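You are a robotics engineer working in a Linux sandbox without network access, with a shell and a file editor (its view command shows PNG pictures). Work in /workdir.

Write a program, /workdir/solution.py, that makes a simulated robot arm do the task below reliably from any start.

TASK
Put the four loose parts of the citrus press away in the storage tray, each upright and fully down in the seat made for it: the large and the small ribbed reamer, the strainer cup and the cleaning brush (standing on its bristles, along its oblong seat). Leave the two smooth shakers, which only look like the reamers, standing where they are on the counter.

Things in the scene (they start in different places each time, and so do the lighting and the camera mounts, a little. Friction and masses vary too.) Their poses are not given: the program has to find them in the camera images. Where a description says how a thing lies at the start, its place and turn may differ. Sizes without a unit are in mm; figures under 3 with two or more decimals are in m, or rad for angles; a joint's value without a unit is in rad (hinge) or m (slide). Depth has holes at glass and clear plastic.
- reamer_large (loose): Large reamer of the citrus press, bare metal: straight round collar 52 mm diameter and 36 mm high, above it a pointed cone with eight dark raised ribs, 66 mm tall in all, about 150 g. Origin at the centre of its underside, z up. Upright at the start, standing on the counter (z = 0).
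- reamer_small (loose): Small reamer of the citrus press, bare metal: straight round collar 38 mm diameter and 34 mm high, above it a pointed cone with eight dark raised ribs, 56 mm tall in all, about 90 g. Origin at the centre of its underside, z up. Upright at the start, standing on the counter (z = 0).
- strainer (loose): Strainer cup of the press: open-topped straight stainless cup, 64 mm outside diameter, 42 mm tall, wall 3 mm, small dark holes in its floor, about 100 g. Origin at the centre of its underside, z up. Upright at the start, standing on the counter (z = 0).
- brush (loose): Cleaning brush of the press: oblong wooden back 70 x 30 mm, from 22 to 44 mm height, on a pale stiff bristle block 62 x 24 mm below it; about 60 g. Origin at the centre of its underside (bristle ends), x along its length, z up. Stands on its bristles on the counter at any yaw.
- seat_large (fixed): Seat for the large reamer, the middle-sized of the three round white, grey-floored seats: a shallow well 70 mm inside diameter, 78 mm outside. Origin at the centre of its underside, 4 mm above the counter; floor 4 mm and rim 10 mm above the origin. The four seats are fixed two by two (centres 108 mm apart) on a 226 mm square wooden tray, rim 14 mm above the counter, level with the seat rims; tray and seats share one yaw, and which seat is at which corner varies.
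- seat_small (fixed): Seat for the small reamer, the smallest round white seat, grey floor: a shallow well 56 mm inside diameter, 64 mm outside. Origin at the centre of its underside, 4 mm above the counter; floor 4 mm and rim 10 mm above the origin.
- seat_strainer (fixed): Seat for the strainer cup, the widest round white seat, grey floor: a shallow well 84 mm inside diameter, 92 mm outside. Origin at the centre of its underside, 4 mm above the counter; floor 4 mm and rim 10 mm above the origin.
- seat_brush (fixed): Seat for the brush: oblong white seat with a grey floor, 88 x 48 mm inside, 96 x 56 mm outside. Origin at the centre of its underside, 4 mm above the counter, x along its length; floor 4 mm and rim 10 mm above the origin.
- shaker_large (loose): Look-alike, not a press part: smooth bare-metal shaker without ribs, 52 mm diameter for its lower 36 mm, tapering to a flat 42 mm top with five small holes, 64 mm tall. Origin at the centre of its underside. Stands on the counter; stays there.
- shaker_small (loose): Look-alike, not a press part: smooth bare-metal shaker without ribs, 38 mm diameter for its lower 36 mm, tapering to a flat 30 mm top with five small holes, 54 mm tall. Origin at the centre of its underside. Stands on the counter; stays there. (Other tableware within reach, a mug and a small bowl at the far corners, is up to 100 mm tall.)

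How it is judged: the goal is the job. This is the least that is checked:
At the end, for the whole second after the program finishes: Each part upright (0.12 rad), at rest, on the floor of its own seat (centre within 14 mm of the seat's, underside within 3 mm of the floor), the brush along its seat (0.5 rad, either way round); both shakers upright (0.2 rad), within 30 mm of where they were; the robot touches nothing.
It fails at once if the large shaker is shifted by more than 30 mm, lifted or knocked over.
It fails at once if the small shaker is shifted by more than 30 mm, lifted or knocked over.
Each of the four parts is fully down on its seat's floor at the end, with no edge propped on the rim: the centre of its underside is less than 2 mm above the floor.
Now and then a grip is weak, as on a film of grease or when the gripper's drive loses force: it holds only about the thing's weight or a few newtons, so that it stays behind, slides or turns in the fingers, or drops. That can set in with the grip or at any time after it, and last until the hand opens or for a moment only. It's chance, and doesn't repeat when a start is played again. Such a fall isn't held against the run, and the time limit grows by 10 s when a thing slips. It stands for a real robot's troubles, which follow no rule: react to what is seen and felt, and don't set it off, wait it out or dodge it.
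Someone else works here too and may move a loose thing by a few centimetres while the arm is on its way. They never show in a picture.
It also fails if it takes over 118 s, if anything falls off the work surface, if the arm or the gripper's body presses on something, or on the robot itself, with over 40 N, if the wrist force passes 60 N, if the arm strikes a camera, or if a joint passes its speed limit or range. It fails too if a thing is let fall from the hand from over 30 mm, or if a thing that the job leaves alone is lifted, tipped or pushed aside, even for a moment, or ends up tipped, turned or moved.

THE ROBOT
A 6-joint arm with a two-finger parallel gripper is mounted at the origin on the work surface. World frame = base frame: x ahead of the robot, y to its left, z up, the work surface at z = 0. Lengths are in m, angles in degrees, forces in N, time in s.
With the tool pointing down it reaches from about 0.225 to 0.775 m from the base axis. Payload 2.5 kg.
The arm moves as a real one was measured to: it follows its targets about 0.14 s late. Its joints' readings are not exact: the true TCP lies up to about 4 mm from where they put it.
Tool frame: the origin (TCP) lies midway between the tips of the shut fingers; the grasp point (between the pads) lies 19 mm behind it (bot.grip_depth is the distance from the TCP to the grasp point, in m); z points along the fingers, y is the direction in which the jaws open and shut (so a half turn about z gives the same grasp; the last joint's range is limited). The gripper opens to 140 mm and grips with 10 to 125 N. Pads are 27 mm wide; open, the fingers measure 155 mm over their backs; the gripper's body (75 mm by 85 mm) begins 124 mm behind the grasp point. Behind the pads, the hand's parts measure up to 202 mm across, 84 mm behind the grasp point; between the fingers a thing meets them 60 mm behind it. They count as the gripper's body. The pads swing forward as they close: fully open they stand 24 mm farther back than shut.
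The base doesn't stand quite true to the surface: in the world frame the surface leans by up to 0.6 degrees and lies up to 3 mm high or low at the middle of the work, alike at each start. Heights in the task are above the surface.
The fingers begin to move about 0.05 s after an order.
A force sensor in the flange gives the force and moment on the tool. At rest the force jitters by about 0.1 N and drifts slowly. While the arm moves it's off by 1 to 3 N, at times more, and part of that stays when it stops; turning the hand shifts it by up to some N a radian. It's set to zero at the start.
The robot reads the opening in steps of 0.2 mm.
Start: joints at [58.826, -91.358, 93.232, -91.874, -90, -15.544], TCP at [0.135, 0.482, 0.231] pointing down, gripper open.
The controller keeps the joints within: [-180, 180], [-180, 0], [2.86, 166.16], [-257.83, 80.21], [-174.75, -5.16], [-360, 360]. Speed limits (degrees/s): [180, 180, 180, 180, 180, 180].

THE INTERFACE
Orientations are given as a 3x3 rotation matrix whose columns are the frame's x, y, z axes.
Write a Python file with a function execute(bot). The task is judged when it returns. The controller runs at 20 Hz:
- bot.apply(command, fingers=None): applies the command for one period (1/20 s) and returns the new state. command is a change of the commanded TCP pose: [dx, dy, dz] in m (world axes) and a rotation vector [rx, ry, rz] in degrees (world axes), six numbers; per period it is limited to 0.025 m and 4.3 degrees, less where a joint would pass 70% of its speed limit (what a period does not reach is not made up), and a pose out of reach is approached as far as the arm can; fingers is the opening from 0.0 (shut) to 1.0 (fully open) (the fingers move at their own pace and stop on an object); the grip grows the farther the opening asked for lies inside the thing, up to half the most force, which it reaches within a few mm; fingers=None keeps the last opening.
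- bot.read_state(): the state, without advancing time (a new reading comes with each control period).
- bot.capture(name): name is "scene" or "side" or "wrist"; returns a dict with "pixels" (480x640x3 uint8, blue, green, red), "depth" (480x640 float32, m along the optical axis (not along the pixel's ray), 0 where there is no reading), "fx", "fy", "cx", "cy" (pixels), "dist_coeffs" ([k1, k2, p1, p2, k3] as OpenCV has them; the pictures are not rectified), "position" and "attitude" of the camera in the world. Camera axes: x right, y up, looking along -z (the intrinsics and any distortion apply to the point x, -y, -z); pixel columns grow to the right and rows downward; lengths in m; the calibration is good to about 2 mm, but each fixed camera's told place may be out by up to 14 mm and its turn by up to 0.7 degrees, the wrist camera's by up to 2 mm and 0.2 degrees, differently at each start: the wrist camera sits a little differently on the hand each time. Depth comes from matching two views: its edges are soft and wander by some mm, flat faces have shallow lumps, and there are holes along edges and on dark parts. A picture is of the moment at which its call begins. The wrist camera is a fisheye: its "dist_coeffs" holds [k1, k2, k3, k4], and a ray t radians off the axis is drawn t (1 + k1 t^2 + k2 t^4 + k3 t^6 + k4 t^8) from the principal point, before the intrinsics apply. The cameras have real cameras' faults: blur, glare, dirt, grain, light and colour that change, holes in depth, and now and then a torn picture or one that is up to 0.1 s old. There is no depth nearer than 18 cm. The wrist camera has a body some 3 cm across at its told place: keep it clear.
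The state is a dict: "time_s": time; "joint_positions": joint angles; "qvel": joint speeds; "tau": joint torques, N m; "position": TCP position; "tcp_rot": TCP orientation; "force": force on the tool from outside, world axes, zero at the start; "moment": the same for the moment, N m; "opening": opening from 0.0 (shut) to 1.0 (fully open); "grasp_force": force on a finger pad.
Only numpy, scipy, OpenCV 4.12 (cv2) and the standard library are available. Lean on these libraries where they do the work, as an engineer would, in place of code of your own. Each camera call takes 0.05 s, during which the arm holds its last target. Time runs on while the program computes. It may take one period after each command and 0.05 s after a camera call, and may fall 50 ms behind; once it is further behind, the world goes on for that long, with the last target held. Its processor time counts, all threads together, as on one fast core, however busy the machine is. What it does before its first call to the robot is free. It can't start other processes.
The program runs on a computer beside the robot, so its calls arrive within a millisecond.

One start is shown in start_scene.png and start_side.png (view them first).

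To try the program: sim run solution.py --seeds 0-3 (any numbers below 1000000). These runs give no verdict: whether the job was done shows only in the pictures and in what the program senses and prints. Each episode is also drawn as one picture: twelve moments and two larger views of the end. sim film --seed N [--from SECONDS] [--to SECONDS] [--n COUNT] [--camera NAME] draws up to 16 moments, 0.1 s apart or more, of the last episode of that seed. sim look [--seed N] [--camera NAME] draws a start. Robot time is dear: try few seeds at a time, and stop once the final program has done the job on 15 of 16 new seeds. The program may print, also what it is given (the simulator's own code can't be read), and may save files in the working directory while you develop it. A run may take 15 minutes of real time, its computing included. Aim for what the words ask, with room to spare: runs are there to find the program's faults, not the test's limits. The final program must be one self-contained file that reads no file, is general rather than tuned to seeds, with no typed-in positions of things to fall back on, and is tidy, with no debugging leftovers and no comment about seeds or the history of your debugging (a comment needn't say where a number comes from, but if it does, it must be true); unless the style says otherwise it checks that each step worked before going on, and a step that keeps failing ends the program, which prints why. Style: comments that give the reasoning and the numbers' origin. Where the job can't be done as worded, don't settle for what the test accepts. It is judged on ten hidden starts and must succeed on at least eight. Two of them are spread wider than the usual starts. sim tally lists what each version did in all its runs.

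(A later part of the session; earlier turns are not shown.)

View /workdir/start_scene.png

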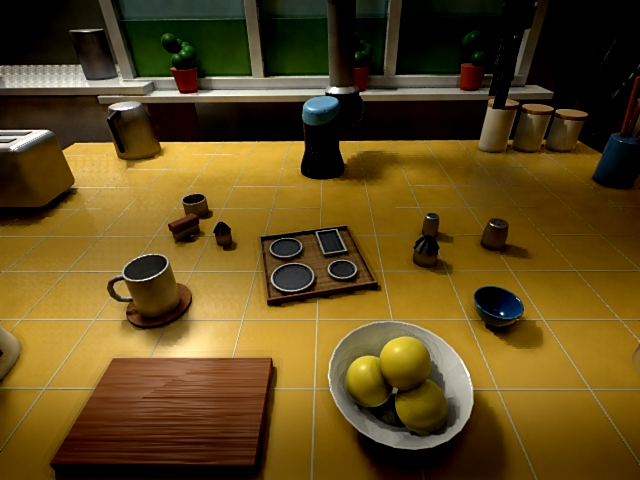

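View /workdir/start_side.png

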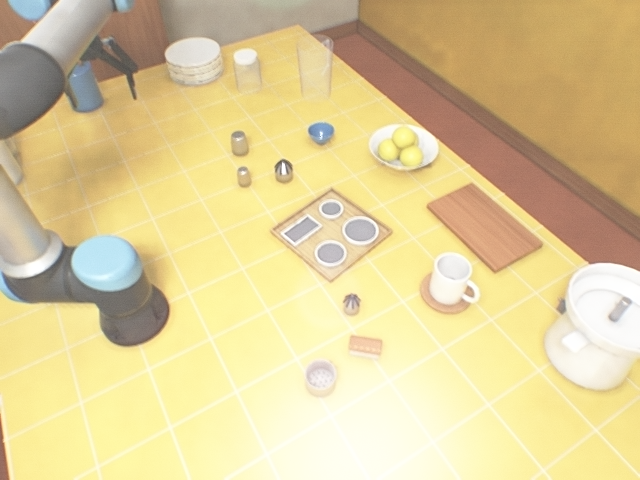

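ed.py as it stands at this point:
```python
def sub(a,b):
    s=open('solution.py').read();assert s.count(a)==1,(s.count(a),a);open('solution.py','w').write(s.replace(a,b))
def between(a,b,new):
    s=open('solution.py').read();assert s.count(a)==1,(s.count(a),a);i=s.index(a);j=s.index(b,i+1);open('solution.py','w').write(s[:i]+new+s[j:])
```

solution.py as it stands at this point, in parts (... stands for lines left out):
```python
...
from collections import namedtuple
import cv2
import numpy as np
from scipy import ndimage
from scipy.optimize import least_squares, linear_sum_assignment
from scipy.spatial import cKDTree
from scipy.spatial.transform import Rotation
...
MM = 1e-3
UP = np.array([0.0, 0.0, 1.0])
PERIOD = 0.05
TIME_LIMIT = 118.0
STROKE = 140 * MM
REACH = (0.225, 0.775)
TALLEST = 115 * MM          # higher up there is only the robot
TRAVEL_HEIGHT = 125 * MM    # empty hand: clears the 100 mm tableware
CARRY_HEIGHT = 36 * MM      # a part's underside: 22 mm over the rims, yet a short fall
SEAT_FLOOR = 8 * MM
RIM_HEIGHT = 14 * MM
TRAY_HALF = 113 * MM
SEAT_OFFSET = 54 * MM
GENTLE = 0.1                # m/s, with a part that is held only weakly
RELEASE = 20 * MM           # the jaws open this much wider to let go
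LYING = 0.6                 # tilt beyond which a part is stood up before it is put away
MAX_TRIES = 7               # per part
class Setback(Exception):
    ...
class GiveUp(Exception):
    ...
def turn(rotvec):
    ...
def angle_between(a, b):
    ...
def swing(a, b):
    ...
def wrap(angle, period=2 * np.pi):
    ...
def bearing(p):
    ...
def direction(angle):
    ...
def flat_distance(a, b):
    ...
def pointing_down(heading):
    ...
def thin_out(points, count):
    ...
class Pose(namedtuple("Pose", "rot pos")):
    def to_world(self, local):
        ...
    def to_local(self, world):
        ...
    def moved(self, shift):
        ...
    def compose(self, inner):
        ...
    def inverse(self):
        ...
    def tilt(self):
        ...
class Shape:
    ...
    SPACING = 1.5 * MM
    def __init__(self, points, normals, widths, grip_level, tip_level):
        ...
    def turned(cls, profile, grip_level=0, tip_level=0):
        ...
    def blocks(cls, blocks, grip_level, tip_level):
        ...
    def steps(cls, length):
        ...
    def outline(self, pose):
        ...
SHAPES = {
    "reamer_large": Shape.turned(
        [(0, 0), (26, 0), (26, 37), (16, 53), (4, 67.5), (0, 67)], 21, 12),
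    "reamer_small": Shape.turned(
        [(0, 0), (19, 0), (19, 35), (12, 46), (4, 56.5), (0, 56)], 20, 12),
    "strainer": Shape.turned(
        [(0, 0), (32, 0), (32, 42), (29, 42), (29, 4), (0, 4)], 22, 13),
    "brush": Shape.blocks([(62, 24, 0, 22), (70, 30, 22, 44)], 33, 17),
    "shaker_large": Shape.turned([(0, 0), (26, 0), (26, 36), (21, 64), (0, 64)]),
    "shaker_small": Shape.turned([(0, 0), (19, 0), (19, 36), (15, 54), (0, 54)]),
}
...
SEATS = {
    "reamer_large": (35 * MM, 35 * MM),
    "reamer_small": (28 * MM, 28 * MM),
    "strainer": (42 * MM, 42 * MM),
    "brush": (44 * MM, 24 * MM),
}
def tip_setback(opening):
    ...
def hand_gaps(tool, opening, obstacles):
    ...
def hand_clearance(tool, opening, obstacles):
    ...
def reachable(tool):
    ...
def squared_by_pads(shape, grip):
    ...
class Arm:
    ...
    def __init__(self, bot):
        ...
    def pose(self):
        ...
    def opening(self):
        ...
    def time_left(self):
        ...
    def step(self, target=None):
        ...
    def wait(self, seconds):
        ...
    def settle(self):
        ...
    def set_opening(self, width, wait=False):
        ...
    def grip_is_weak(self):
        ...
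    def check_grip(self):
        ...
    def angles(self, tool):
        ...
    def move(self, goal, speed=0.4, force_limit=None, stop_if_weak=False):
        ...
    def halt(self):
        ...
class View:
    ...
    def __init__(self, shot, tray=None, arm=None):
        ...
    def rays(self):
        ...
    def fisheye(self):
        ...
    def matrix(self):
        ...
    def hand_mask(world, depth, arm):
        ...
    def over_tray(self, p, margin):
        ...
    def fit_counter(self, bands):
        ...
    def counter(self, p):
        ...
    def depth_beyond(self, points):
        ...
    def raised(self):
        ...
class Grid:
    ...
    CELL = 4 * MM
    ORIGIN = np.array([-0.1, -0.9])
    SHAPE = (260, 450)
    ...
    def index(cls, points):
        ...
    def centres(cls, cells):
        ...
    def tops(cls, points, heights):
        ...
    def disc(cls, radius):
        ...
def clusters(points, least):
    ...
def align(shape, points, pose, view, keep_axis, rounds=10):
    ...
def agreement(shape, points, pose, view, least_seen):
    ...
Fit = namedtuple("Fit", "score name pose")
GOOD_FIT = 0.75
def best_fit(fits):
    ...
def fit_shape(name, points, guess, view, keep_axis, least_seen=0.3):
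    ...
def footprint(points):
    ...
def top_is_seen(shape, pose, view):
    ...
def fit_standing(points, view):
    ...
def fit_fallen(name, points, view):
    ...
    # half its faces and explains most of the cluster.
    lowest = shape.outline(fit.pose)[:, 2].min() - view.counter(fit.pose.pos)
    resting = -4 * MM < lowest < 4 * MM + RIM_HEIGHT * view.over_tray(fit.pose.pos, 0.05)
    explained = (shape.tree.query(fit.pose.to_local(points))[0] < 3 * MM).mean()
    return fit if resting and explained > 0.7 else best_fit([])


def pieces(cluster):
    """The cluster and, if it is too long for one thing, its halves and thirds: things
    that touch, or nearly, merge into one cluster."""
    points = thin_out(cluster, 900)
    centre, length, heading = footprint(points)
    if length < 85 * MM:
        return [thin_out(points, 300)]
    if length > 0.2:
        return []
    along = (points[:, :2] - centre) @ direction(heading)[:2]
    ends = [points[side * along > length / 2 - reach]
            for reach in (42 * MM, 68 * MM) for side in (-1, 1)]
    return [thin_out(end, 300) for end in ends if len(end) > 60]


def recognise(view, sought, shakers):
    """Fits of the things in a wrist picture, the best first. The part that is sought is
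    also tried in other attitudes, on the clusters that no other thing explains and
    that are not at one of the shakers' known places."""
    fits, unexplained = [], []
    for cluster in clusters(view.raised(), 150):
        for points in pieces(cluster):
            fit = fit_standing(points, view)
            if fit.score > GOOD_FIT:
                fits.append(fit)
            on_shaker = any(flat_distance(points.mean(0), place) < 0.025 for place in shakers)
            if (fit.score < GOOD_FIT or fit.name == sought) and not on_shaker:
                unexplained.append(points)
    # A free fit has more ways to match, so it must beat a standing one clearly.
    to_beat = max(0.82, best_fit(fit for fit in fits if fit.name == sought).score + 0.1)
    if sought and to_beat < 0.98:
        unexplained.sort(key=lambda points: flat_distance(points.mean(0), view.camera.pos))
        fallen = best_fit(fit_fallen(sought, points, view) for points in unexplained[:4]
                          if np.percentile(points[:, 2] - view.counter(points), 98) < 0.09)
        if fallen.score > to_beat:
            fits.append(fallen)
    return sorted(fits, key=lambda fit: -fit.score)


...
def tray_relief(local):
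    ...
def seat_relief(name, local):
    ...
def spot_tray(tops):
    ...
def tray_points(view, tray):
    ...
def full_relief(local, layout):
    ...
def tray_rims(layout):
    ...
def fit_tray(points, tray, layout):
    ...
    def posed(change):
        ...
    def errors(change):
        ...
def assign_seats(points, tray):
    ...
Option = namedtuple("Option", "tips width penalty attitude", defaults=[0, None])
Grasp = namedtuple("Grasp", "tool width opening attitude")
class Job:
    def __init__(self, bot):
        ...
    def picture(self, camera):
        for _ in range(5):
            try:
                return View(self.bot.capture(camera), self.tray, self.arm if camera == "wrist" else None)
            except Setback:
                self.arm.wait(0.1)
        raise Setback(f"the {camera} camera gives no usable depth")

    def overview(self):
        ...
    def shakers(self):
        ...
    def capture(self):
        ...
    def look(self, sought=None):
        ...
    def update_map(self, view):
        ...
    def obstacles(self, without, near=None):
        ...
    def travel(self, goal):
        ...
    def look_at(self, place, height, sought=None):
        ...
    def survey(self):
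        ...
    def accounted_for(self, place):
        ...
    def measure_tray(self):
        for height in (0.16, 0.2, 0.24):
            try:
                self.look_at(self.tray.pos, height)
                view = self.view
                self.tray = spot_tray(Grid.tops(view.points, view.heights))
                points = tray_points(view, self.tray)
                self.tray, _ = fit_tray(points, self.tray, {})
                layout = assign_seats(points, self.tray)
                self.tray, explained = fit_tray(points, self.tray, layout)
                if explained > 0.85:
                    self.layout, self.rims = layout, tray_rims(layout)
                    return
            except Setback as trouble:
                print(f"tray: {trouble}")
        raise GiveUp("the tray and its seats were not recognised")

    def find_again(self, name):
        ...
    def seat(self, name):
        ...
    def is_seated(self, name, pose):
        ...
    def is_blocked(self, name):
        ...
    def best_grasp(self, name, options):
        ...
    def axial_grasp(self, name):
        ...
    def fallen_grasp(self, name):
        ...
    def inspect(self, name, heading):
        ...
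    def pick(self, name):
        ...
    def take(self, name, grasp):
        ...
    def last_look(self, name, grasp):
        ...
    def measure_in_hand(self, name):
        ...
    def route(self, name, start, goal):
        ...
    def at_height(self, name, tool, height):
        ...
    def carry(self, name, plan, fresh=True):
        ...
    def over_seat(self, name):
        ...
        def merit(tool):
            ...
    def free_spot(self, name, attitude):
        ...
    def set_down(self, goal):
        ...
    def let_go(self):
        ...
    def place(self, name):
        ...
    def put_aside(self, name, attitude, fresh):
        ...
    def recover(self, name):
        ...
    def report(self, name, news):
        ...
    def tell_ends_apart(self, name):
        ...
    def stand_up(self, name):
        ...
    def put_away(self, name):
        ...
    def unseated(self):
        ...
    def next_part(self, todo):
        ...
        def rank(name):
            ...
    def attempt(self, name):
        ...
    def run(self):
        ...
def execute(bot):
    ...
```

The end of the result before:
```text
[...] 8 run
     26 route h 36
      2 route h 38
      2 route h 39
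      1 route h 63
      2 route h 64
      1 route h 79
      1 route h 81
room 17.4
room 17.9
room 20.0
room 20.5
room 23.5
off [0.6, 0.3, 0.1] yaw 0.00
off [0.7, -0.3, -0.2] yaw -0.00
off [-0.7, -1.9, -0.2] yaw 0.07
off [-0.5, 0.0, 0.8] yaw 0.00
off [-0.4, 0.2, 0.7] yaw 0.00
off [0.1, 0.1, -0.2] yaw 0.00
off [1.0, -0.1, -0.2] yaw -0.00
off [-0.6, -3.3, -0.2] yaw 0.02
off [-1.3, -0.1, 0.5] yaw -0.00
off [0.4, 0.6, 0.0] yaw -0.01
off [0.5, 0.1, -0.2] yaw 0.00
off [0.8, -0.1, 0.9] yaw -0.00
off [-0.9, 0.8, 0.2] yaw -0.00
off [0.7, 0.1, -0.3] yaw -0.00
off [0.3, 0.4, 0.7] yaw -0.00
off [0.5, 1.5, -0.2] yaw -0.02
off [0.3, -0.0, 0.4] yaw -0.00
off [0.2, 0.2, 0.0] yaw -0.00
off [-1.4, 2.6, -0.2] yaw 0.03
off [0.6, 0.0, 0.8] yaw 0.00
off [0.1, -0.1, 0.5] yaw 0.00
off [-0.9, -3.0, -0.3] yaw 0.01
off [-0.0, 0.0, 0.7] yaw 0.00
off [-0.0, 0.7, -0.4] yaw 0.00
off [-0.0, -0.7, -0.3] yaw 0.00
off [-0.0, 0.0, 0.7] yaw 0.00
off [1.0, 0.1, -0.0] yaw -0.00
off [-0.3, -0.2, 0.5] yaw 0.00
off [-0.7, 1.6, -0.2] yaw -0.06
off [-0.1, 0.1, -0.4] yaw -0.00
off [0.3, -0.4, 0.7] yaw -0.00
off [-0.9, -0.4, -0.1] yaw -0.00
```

```bash
cd /workdir; cat > e8.py <<'E'
from ed import *
between("def pieces","def recognise",'''def pieces(cluster):
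    """The cluster and, if it is longer than the brush, its ends: things that touch, or
    nearly, merge into one cluster."""
    points = thin_out(cluster, 900)
    centre, length, heading = footprint(points)
    parts = [points] if length < 0.1 else []
    if 78 * MM < length < 0.2:
        along = (points[:, :2] - centre) @ direction(heading)[:2]
        parts += [points[side * along > length / 2 - reach]
                  for reach in (40 * MM, 66 * MM) for side in (-1, 1)]
    return [thin_out(part, 300) for part in parts if len(part) > 60]


''')
sub("explained > 0.85:","explained > 0.8:  # a right fit explains about 0.93")
E
python3 e8.py; python3 -m pyflakes solution.py; awk 'length>104{print FILENAME": "FNR": "length}' solution.py; sed -n 1,55p solution.py; sed -n '/^def clusters/,/^# ---.* the tray/p' solution.py
```

```text
solution.py: 760: 105
"""Put the four parts of the citrus press into their seats in the storage tray.

The fixed cameras (told place out by up to 14 mm) only say where to look. Everything
the hand acts on is measured with the wrist camera, by fitting the known shapes to
depth: the light varies widely and bare metal mirrors the counter, whereas a reamer's
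cone and a shaker's flat top differ by some 20 mm in depth.

Each part is located, gripped, measured in the hand, carried low, lowered until it
touches, and looked at again. Whatever goes wrong, the next try starts from a fresh
look; a part found lying down is first stood up on the counter.

Lengths are in m and angles in rad. "Height" means height above the counter.
"""
from collections import namedtuple

import cv2
import numpy as np
from scipy import ndimage
from scipy.optimize import least_squares, linear_sum_assignment
from scipy.spatial import cKDTree
from scipy.spatial.transform import Rotation

cv2.setNumThreads(1)  # all threads' processor time is charged, so more gain nothing

MM = 1e-3
UP = np.array([0.0, 0.0, 1.0])
PERIOD = 0.05
TIME_LIMIT = 118.0
STROKE = 140 * MM
REACH = (0.225, 0.775)
TALLEST = 115 * MM          # higher up there is only the robot
TRAVEL_HEIGHT = 125 * MM    # empty hand: clears the 100 mm tableware
CARRY_HEIGHT = 36 * MM      # a part's underside: 22 mm over the rims, yet a short fall
SEAT_FLOOR = 8 * MM
RIM_HEIGHT = 14 * MM
TRAY_HALF = 113 * MM
SEAT_OFFSET = 54 * MM
GENTLE = 0.1                # m/s, with a part that is held only weakly
RELEASE = 20 * MM           # the jaws open this much wider to let go
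LYING = 0.6                 # tilt beyond which a part is stood up before it is put away
MAX_TRIES = 7               # per part


class Setback(Exception):
    """A step did not work; the part is tried again from a fresh look."""


class GiveUp(Exception):
    """The job cannot be finished."""


# ----------------------------------------------------------------------- geometry

def turn(rotvec):
    return Rotation.from_rotvec(rotvec).as_matrix()
def clusters(points, least):
    """Split points into groups that are apart when seen from above."""
    cells = Grid.index(points)
    labels = ndimage.label(Grid.tops(points, points[:, 2]) > -1, np.ones((3, 3)))[0][cells]
    return [points[labels == k].astype(float)
            for k in np.flatnonzero(np.bincount(labels) >= least) if k]


def align(shape, points, pose, view, keep_axis, rounds=10):
    """Point-to-plane ICP of a shape to points, if asked without tilting its axis."""
    middle = UP * shape.height / 2
    for scale in np.geomspace(6 * MM, 1.5 * MM, rounds):
        local = pose.to_local(points)
        distance, nearest = shape.tree.query(local, eps=0.5)
        normals = shape.normals[nearest]
        error = ((local - shape.points[nearest]) * normals).sum(1)
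        # Faces turned away cannot have been seen; this parts the cup's two wall faces.
        facing = ((pose.to_local(view.camera.pos) - local) * normals).sum(1) > -0.03
        weight = facing / (1 + (distance / scale) ** 2) ** 2
        slope = np.hstack([normals, np.cross(local - middle, normals)])
        lock = 1e6 if keep_axis else 1e-5
        damping = np.diag([0.02, 0.02, 0.02, lock, lock, 1e6 if shape.round else 1e-5])
        change = np.linalg.solve(slope.T * weight @ slope + damping, slope.T @ (weight * error))
        rot = turn(change[3:])
        pose = pose.compose(Pose(rot, change[:3] + middle - rot @ middle))
    return pose


def agreement(shape, points, pose, view, least_seen):
    """0 to 1: the share of the points about the shape that lie on it, times the share
    of its visible faces that the camera did not see straight through. It is 0 if less
    than the share least_seen of those faces shows in the depth."""
    local = pose.to_local(points)
    about = (abs(local[:, :2]) < shape.widths / 2 + 8 * MM).all(1)
    if shape.round:
        about &= np.hypot(local[:, 0], local[:, 1]) < shape.radius + 8 * MM
    faces = shape.outline(pose)
    sight = view.camera.pos - faces
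    sight /= np.linalg.norm(sight, axis=1, keepdims=True)
    faces = faces[(shape.normals[shape.sparse] @ pose.rot.T * sight).sum(1) > 0.4]
    beyond = view.depth_beyond(faces)
    matched, through = (abs(beyond) < 4 * MM).sum(), (beyond > 6 * MM).sum()
    if about.sum() < 40 or matched <= least_seen * len(faces):
        return 0.0
    return (shape.tree.query(local[about])[0] < 2.5 * MM).mean() * matched / (matched + through)


Fit = namedtuple("Fit", "score name pose")
GOOD_FIT = 0.75


def best_fit(fits):
    return max(fits, key=lambda fit: fit.score, default=Fit(0.0, None, None))


def fit_shape(name, points, guess, view, keep_axis, least_seen=0.3):
    pose = align(SHAPES[name], points, guess, view, keep_axis)
    return Fit(agreement(SHAPES[name], points, pose, view, least_seen), name, pose)


def footprint(points):
    """Centre, length and heading of the least rectangle around the points."""
    centre, size, angle = cv2.minAreaRect(points[:, :2].astype(np.float32))
    return np.array(centre), max(size), np.radians(angle + 90 * (size[1] > size[0]))


def top_is_seen(shape, pose, view):
    """The round things differ at the top; their flanks alone would match one another."""
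    top = (shape.points[:, 2] > shape.height - 8 * MM) & (shape.normals[:, 2] > 0.5)
    beyond = view.depth_beyond(pose.to_world(thin_out(shape.points[top], 150)))
    return (abs(beyond) < 5 * MM).mean() > 0.4


def fit_standing(points, view):
    """The upright thing that best explains a cluster. Its underside has to be on the
    counter or the tray: a half-hidden cone also resembles a shaker sunk by some mm."""
    top = np.percentile(points[:, 2], 98)
    centre, _, heading = footprint(points[points[:, 2] > top - 12 * MM])
    fits = []
    for name, shape in SHAPES.items():
        base = np.r_[centre, top - shape.height]
        highest = 3 * MM + (RIM_HEIGHT if name in SEATS and view.over_tray(base, 0.03) else 0)
        if -10 * MM < base[2] - view.counter(base) < highest + 2 * MM:
            fit = fit_shape(name, points, Pose(turn(UP * heading), base), view, True)
            if (-3 * MM < fit.pose.pos[2] - view.counter(base) < highest
                    and top_is_seen(shape, fit.pose, view)):
                fits.append(fit)
    return best_fit(fits)


def fit_fallen(name, points, view):
    """A part in any attitude: start from leaning, lying and upside-down guesses."""
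    shape = SHAPES[name]
    centre, _, heading = footprint(points)
    top = np.percentile(points[:, 2], 98)
    attitudes = [turn(UP * heading)]
    if not name.startswith("reamer"):  # which cannot stand on its point
        attitudes.append(turn(UP * heading) @ turn([np.pi, 0, 0]))
    for quarter in range(8 if shape.round else 4):
        about = direction(heading + quarter * np.pi / (4 if shape.round else 2))
        attitudes += [turn(about * tilt) @ turn(UP * heading) for tilt in (0.4, np.pi / 2)]
    few, fits = thin_out(points, 100), []
    for rot in attitudes:
        hull = shape.outline(Pose(rot, np.zeros(3)))
        middle = (hull.min(0) + hull.max(0))[:2] / 2
        guess = Pose(rot, np.r_[centre - middle, top - hull[:, 2].max()])
        pose = align(shape, few, guess, view, False, rounds=8)
        fits.append(Fit(agreement(shape, few, pose, view, 0.3), name, pose))
    fit = fit_shape(name, points, best_fit(fits).pose, view, False, least_seen=0.5)
    # A patch of the mug can match too, but not so that it rests on something, shows
    # half its faces and explains most of the cluster.
    lowest = shape.outline(fit.pose)[:, 2].min() - view.counter(fit.pose.pos)
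    resting = -4 * MM < lowest < 4 * MM + RIM_HEIGHT * view.over_tray(fit.pose.pos, 0.05)
    explained = (shape.tree.query(fit.pose.to_local(points))[0] < 3 * MM).mean()
    return fit if resting and explained > 0.7 else best_fit([])


def pieces(cluster):
    """The cluster and, if it is longer than the brush, its ends: things that touch, or
    nearly, merge into one cluster."""
    points = thin_out(cluster, 900)
    centre, length, heading = footprint(points)
    parts = [points] if length < 0.1 else []
    if 78 * MM < length < 0.2:
        along = (points[:, :2] - centre) @ direction(heading)[:2]
        parts += [points[side * along > length / 2 - reach]
                  for reach in (40 * MM, 66 * MM) for side in (-1, 1)]
    return [thin_out(part, 300) for part in parts if len(part) > 60]


def recognise(view, sought, shakers):
    """Fits of the things in a wrist picture, the best first. The part that is sought is
    also tried in other attitudes, on the clusters that no other thing explains and
    that are not at one of the shakers' known places."""
    fits, unexplained = [], []
    for cluster in clusters(view.raised(), 150):
        for points in pieces(cluster):
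            fit = fit_standing(points, view)
            if fit.score > GOOD_FIT:
                fits.append(fit)
            on_shaker = any(flat_distance(points.mean(0), place) < 0.025 for place in shakers)
            if (fit.score < GOOD_FIT or fit.name == sought) and not on_shaker:
                unexplained.append(points)
    # A free fit has more ways to match, so it must beat a standing one clearly.
    to_beat = max(0.82, best_fit(fit for fit in fits if fit.name == sought).score + 0.1)
    if sought and to_beat < 0.98:
        unexplained.sort(key=lambda points: flat_distance(points.mean(0), view.camera.pos))
        fallen = best_fit(fit_fallen(sought, points, view) for points in unexplained[:4]
                          if np.percentile(points[:, 2] - view.counter(points), 98) < 0.09)
        if fallen.score > to_beat:
            fits.append(fallen)
    return sorted(fits, key=lambda fit: -fit.score)


# ---------------------------------------------------------------------- the tray
```

```bash
cd /workdir; python3 - <<'E'
from ed import *
sub('''    for quarter in range(8 if shape.round else 4):
        about = direction(heading + quarter * np.pi / (4 if shape.round else 2))
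''','''    for offset in np.radians(np.arange(0, 360, 45 if shape.round else 90)):
        about = direction(heading + offset)
''')
sub('''                return View(self.bot.capture(camera), self.tray, self.arm if camera == "wrist" else None)
''','''                arm = self.arm if camera == "wrist" else None
                return View(self.bot.capture(camera), self.tray, arm)
''')
sub("SEAT_FLOOR = 8 * MM\n","SEAT_FLOOR = 8 * MM         # 4 mm of tray and 4 mm of seat\n")
sub("TRAY_HALF = 113 * MM\n","TRAY_HALF = 113 * MM        # the tray is 226 mm square\n")
sub("SEAT_OFFSET = 54 * MM\n","SEAT_OFFSET = 54 * MM       # the seats' centres are 108 mm apart\n")
sub("GOOD_FIT = 0.75\n","GOOD_FIT = 0.75  # right fits mostly score 0.9 or more in wrist pictures\n")
E
rm -rf logs/* pics/*; sim run solution.py --seeds 1000-1015 > fin.txt 2>&1; grep -vE "printed|seated$|drawn" fin.txt; grep -c "seated$" fin.txt; ls pics
```

```text
seed 1000: ran (56.23 s, 0.98 s of it while the program computed)
  peaks (forces smoothed over 0.04 s; joint_speed as a share of its limit): {'wrist_N': 13.2, 'joint_speed': 0.42}; upsets: ['reamer_large was moved 30 mm at 0.5 s']
    All four parts are in their seats.
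seed 1001: ran (64.47 s, 0.97 s of it while the program computed)
  peaks (forces smoothed over 0.04 s; joint_speed as a share of its limit): {'wrist_N': 13.79, 'joint_speed': 0.51}; upsets: ['reamer_large was moved 31 mm at 26.5 s']
      9.4 s  brush: the grip is weak; it is put back to be gripped anew
    All four parts are in their seats.
seed 1002: ran (59.71 s, 1.21 s of it while the program computed)
  peaks (forces smoothed over 0.04 s; joint_speed as a share of its limit): {'wrist_N': 10.96, 'joint_speed': 0.4}
    All four parts are in their seats.
seed 1003: ran (58.46 s, 1.16 s of it while the program computed)
  peaks (forces smoothed over 0.04 s; joint_speed as a share of its limit): {'wrist_N': 12.87, 'joint_speed': 0.33}; upsets: ['reamer_large was moved 34 mm at 0.9 s']
    All four parts are in their seats.
seed 1004: ran (55.83 s, 0.83 s of it while the program computed)
  peaks (forces smoothed over 0.04 s; joint_speed as a share of its limit): {'wrist_N': 13.28, 'joint_speed': 0.48}; upsets: ['reamer_large was moved 32 mm at 4.9 s']
    All four parts are in their seats.
seed 1005: ran (54.81 s, 1.11 s of it while the program computed)
  peaks (forces smoothed over 0.04 s; joint_speed as a share of its limit): {'wrist_N': 13.08, 'joint_speed': 0.3}
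    All four parts are in their seats.
seed 1006: ran (66.53 s, 1.02 s of it while the program computed)
  peaks (forces smoothed over 0.04 s; joint_speed as a share of its limit): {'wrist_N': 13.73, 'joint_speed': 0.4}; upsets: ['reamer_large was moved 27 mm at 3.1 s']
     10.5 s  reamer_small: the grip is weak; it is put back to be gripped anew
     16.8 s  reamer_small: the grip is weak; it is put back to be gripped anew
    All four parts are in their seats.
seed 1007: ran (56.65 s, 1.15 s of it while the program computed)
  peaks (forces smoothed over 0.04 s; joint_speed as a share of its limit): {'wrist_N': 13.47, 'joint_speed': 0.51}; upsets: ['reamer_large was moved 19 mm at 4.1 s']
    All four parts are in their seats.
seed 1008: ran (57.07 s, 0.92 s of it while the program computed)
  peaks (forces smoothed over 0.04 s; joint_speed as a share of its limit): {'wrist_N': 17.92, 'joint_speed': 0.42}; upsets: ['reamer_large was moved 19 mm at 2.2 s']
    All four parts are in their seats.
seed 1009: ran (59.96 s, 0.96 s of it while the program computed)
  peaks (forces smoothed over 0.04 s; joint_speed as a share of its limit): {'wrist_N': 11.47, 'joint_speed': 0.36}; upsets: ['reamer_large was moved 32 mm at 1.2 s']
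    All four parts are in their seats.
seed 1010: ran (61.41 s, 1.31 s of it while the program computed)
  peaks (forces smoothed over 0.04 s; joint_speed as a share of its limit): {'wrist_N': 13.48, 'joint_speed': 0.53}
     22.2 s  strainer: the grip is weak; it is put back to be gripped anew
    All four parts are in their seats.
seed 1011: ran (57.33 s, 1.13 s of it while the program computed)
  peaks (forces smoothed over 0.04 s; joint_speed as a share of its limit): {'wrist_N': 11.4, 'joint_speed': 0.43}; upsets: ['reamer_large was moved 32 mm at 5.4 s']
    All four parts are in their seats.
seed 1012: ran (54.21 s, 1.06 s of it while the program computed)
  peaks (forces smoothed over 0.04 s; joint_speed as a share of its limit): {'wrist_N': 12.13, 'joint_speed': 0.36}
    All four parts are in their seats.
seed 1013: ran (54.67 s, 1.12 s of it while the program computed)
  peaks (forces smoothed over 0.04 s; joint_speed as a share of its limit): {'wrist_N': 10.53, 'joint_speed': 0.48}; upsets: ['reamer_large was moved 30 mm at 5.2 s']
    All four parts are in their seats.
seed 1014: ran (76.35 s, 1.1 s of it while the program computed)
  peaks (forces smoothed over 0.04 s; joint_speed as a share of its limit): {'wrist_N': 16.17, 'joint_speed': 0.5}
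     11.0 s  strainer: the grip is weak; it is put back to be gripped anew
     39.8 s  reamer_large: the grip is weak; it is put back to be gripped anew
     59.5 s  brush: the grip is weak; it is put back to be gripped anew
    All four parts are in their seats.
seed 1015: ran (57.76 s, 1.06 s of it while the program computed)
  peaks (forces smoothed over 0.04 s; joint_speed as a share of its limit): {'wrist_N': 9.71, 'joint_speed': 0.4}; upsets: ['reamer_large was moved 29 mm at 42.2 s']
    All four parts are in their seats.
16 run
64
film_71_1000.png
film_71_1001.png
film_71_1002.png
film_71_1003.png
film_71_1004.png
film_71_1005.png
film_71_1006.png
film_71_1007.png
film_71_1008.png
film_71_1009.png
film_71_1010.png
film_71_1011.png
film_71_1012.png
film_71_1013.png
film_71_1014.png
film_71_1015.png
```

```bash
cd /workdir; python3 -c "
import cv2,glob,numpy as np
F=sorted(glob.glob('pics/film_71_*'));I=[cv2.imread(f) for f in F]
W=[cv2.resize(i[675:1000,100:520],None,fx=1.15,fy=1.15) for i in I]
cv2.imwrite('a.png',np.vstack([np.hstack(W[k:k+4]) for k in range(0,16,4)]))
S=[cv2.resize(np.vstack([i[70:170,20:280],i[520:620,920:1180]]),None,fx=1.9,fy=1.9,interpolation=cv2.INTER_CUBIC) for i in I]
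cv2.imwrite('b.png',np.vstack([np.hstack(S[k:k+4]) for k in range(0,16,4)]))"; sim tally | tail -8
```

View /workdir/a.png

View /workdir/b.png

```text
version 8, dev.py: 4 runs, on seeds 13-16; peak wrist force 14 N, highest fall 0 mm, largest shift of a thing to be left alone 0 mm
version 9, dev.py: 8 runs, on seeds 17-24; peak wrist force 65 N, highest fall 54 mm, largest shift of a thing to be left alone 0 mm
version 10, dev.py: 4 runs, on seeds 19,21,25-26; peak wrist force 19 N, highest fall 41 mm, largest shift of a thing to be left alone 0 mm
version 11, dev.py: 2 runs, on seeds 27-28; peak wrist force 2 N, highest fall 0 mm, largest shift of a thing to be left alone 0 mm
version 12, dev.py: 2 runs, on seeds 27-28; peak wrist force 12 N, highest fall 0 mm, largest shift of a thing to be left alone 0 mm
version 13, dev.py: 1 runs, on seeds 27; peak wrist force 12 N, highest fall 0 mm, largest shift of a thing to be left alone 0 mm
version 14, dev.py: 8 runs, on seeds 30-37; peak wrist force 15 N, highest fall 12 mm, largest shift of a thing to be left alone 0 mm
version 15, solution.py as it stands: 16 runs, on seeds 1000-1015; peak wrist force 18 N, highest fall 0 mm, largest shift of a thing to be left alone 0 mm
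```

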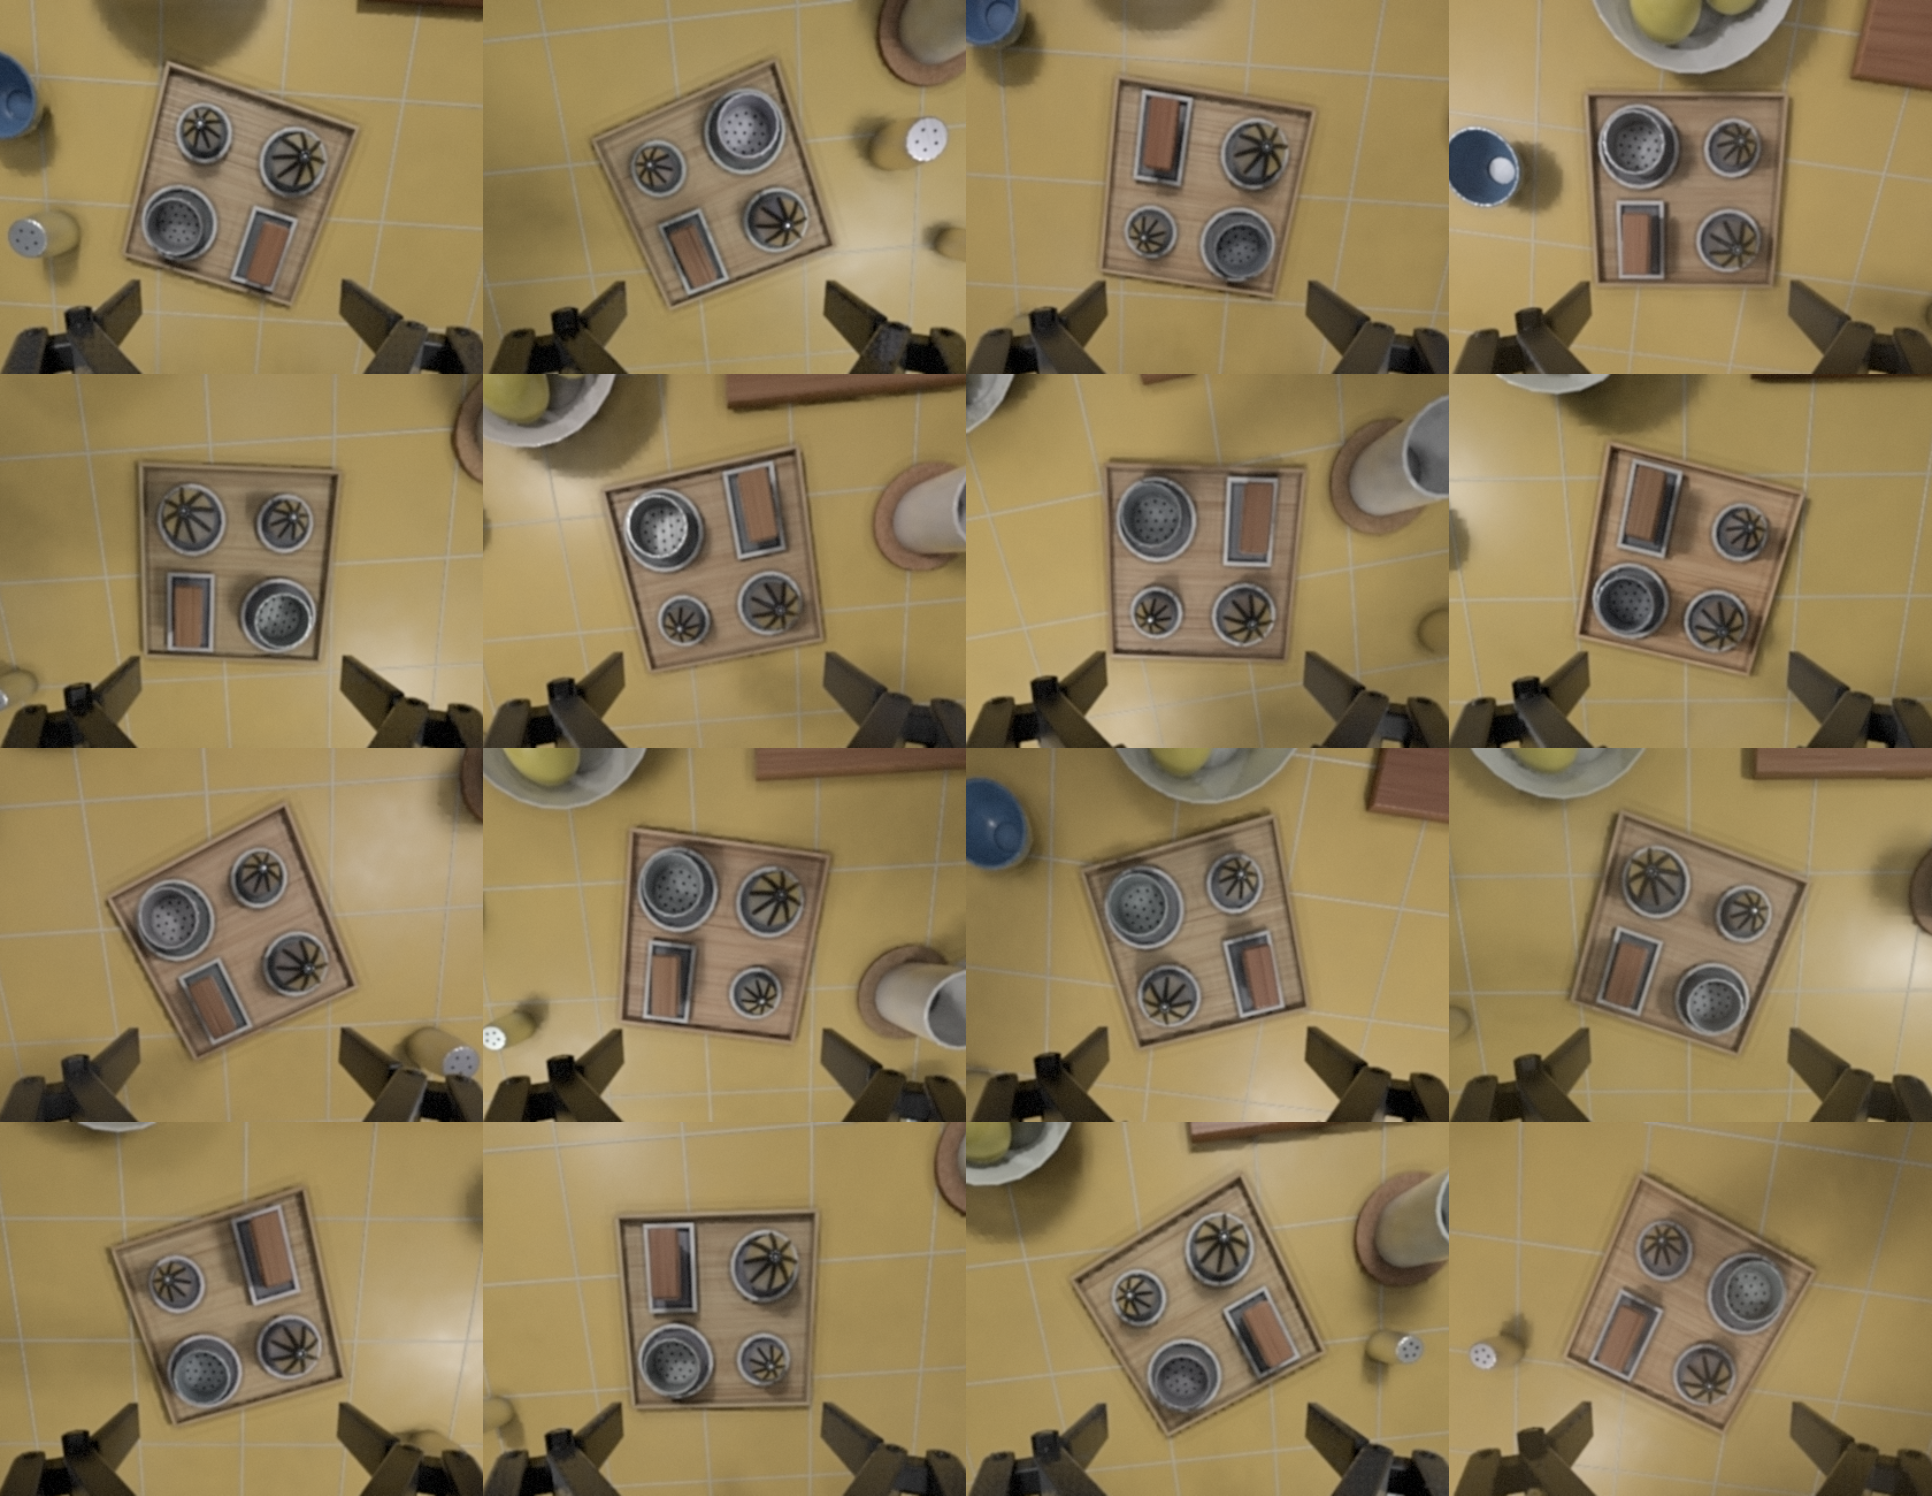

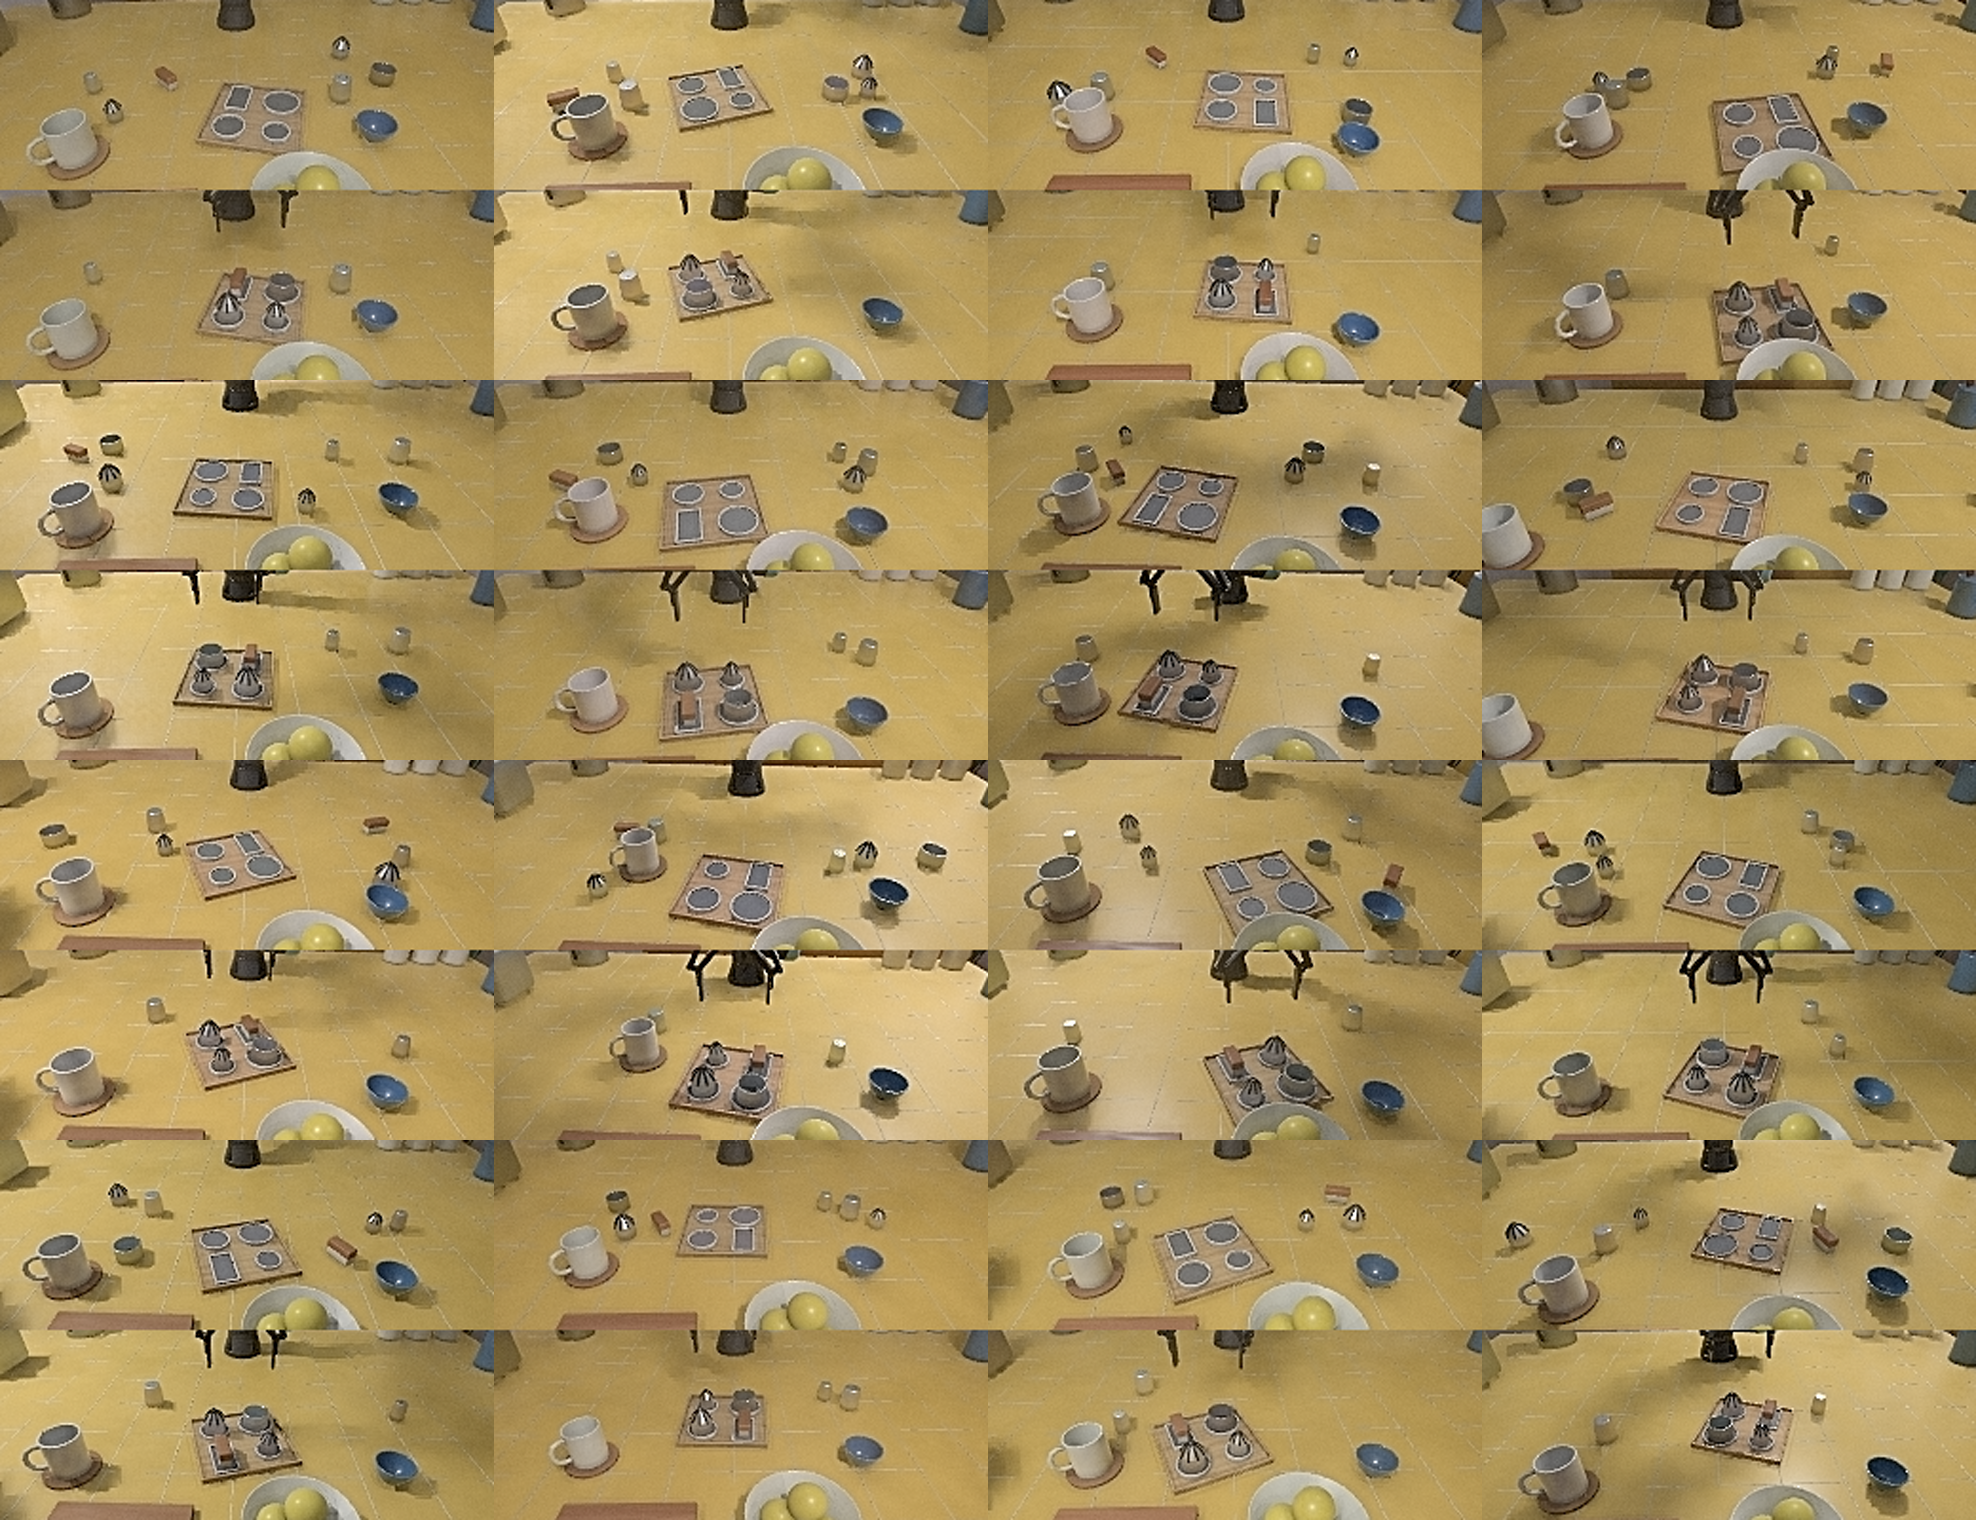

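```bash
cd /workdir; rm -rf d logs __pycache__ e[0-9].py ed.py off*.py v.py v2.py x.py gh.py rp.py lg.py probe.py dev.py hook.py drop.py lay.py a.png b.png out*.txt fin.txt; sim tally | tail -1; ls
```

```text
version 15, solution.py as it stands: 16 runs, on seeds 1000-1015; peak wrist force 18 N, highest fall 0 mm, largest shift of a thing to be left alone 0 mm
pics
solution.py
start_scene.png
start_side.png
```

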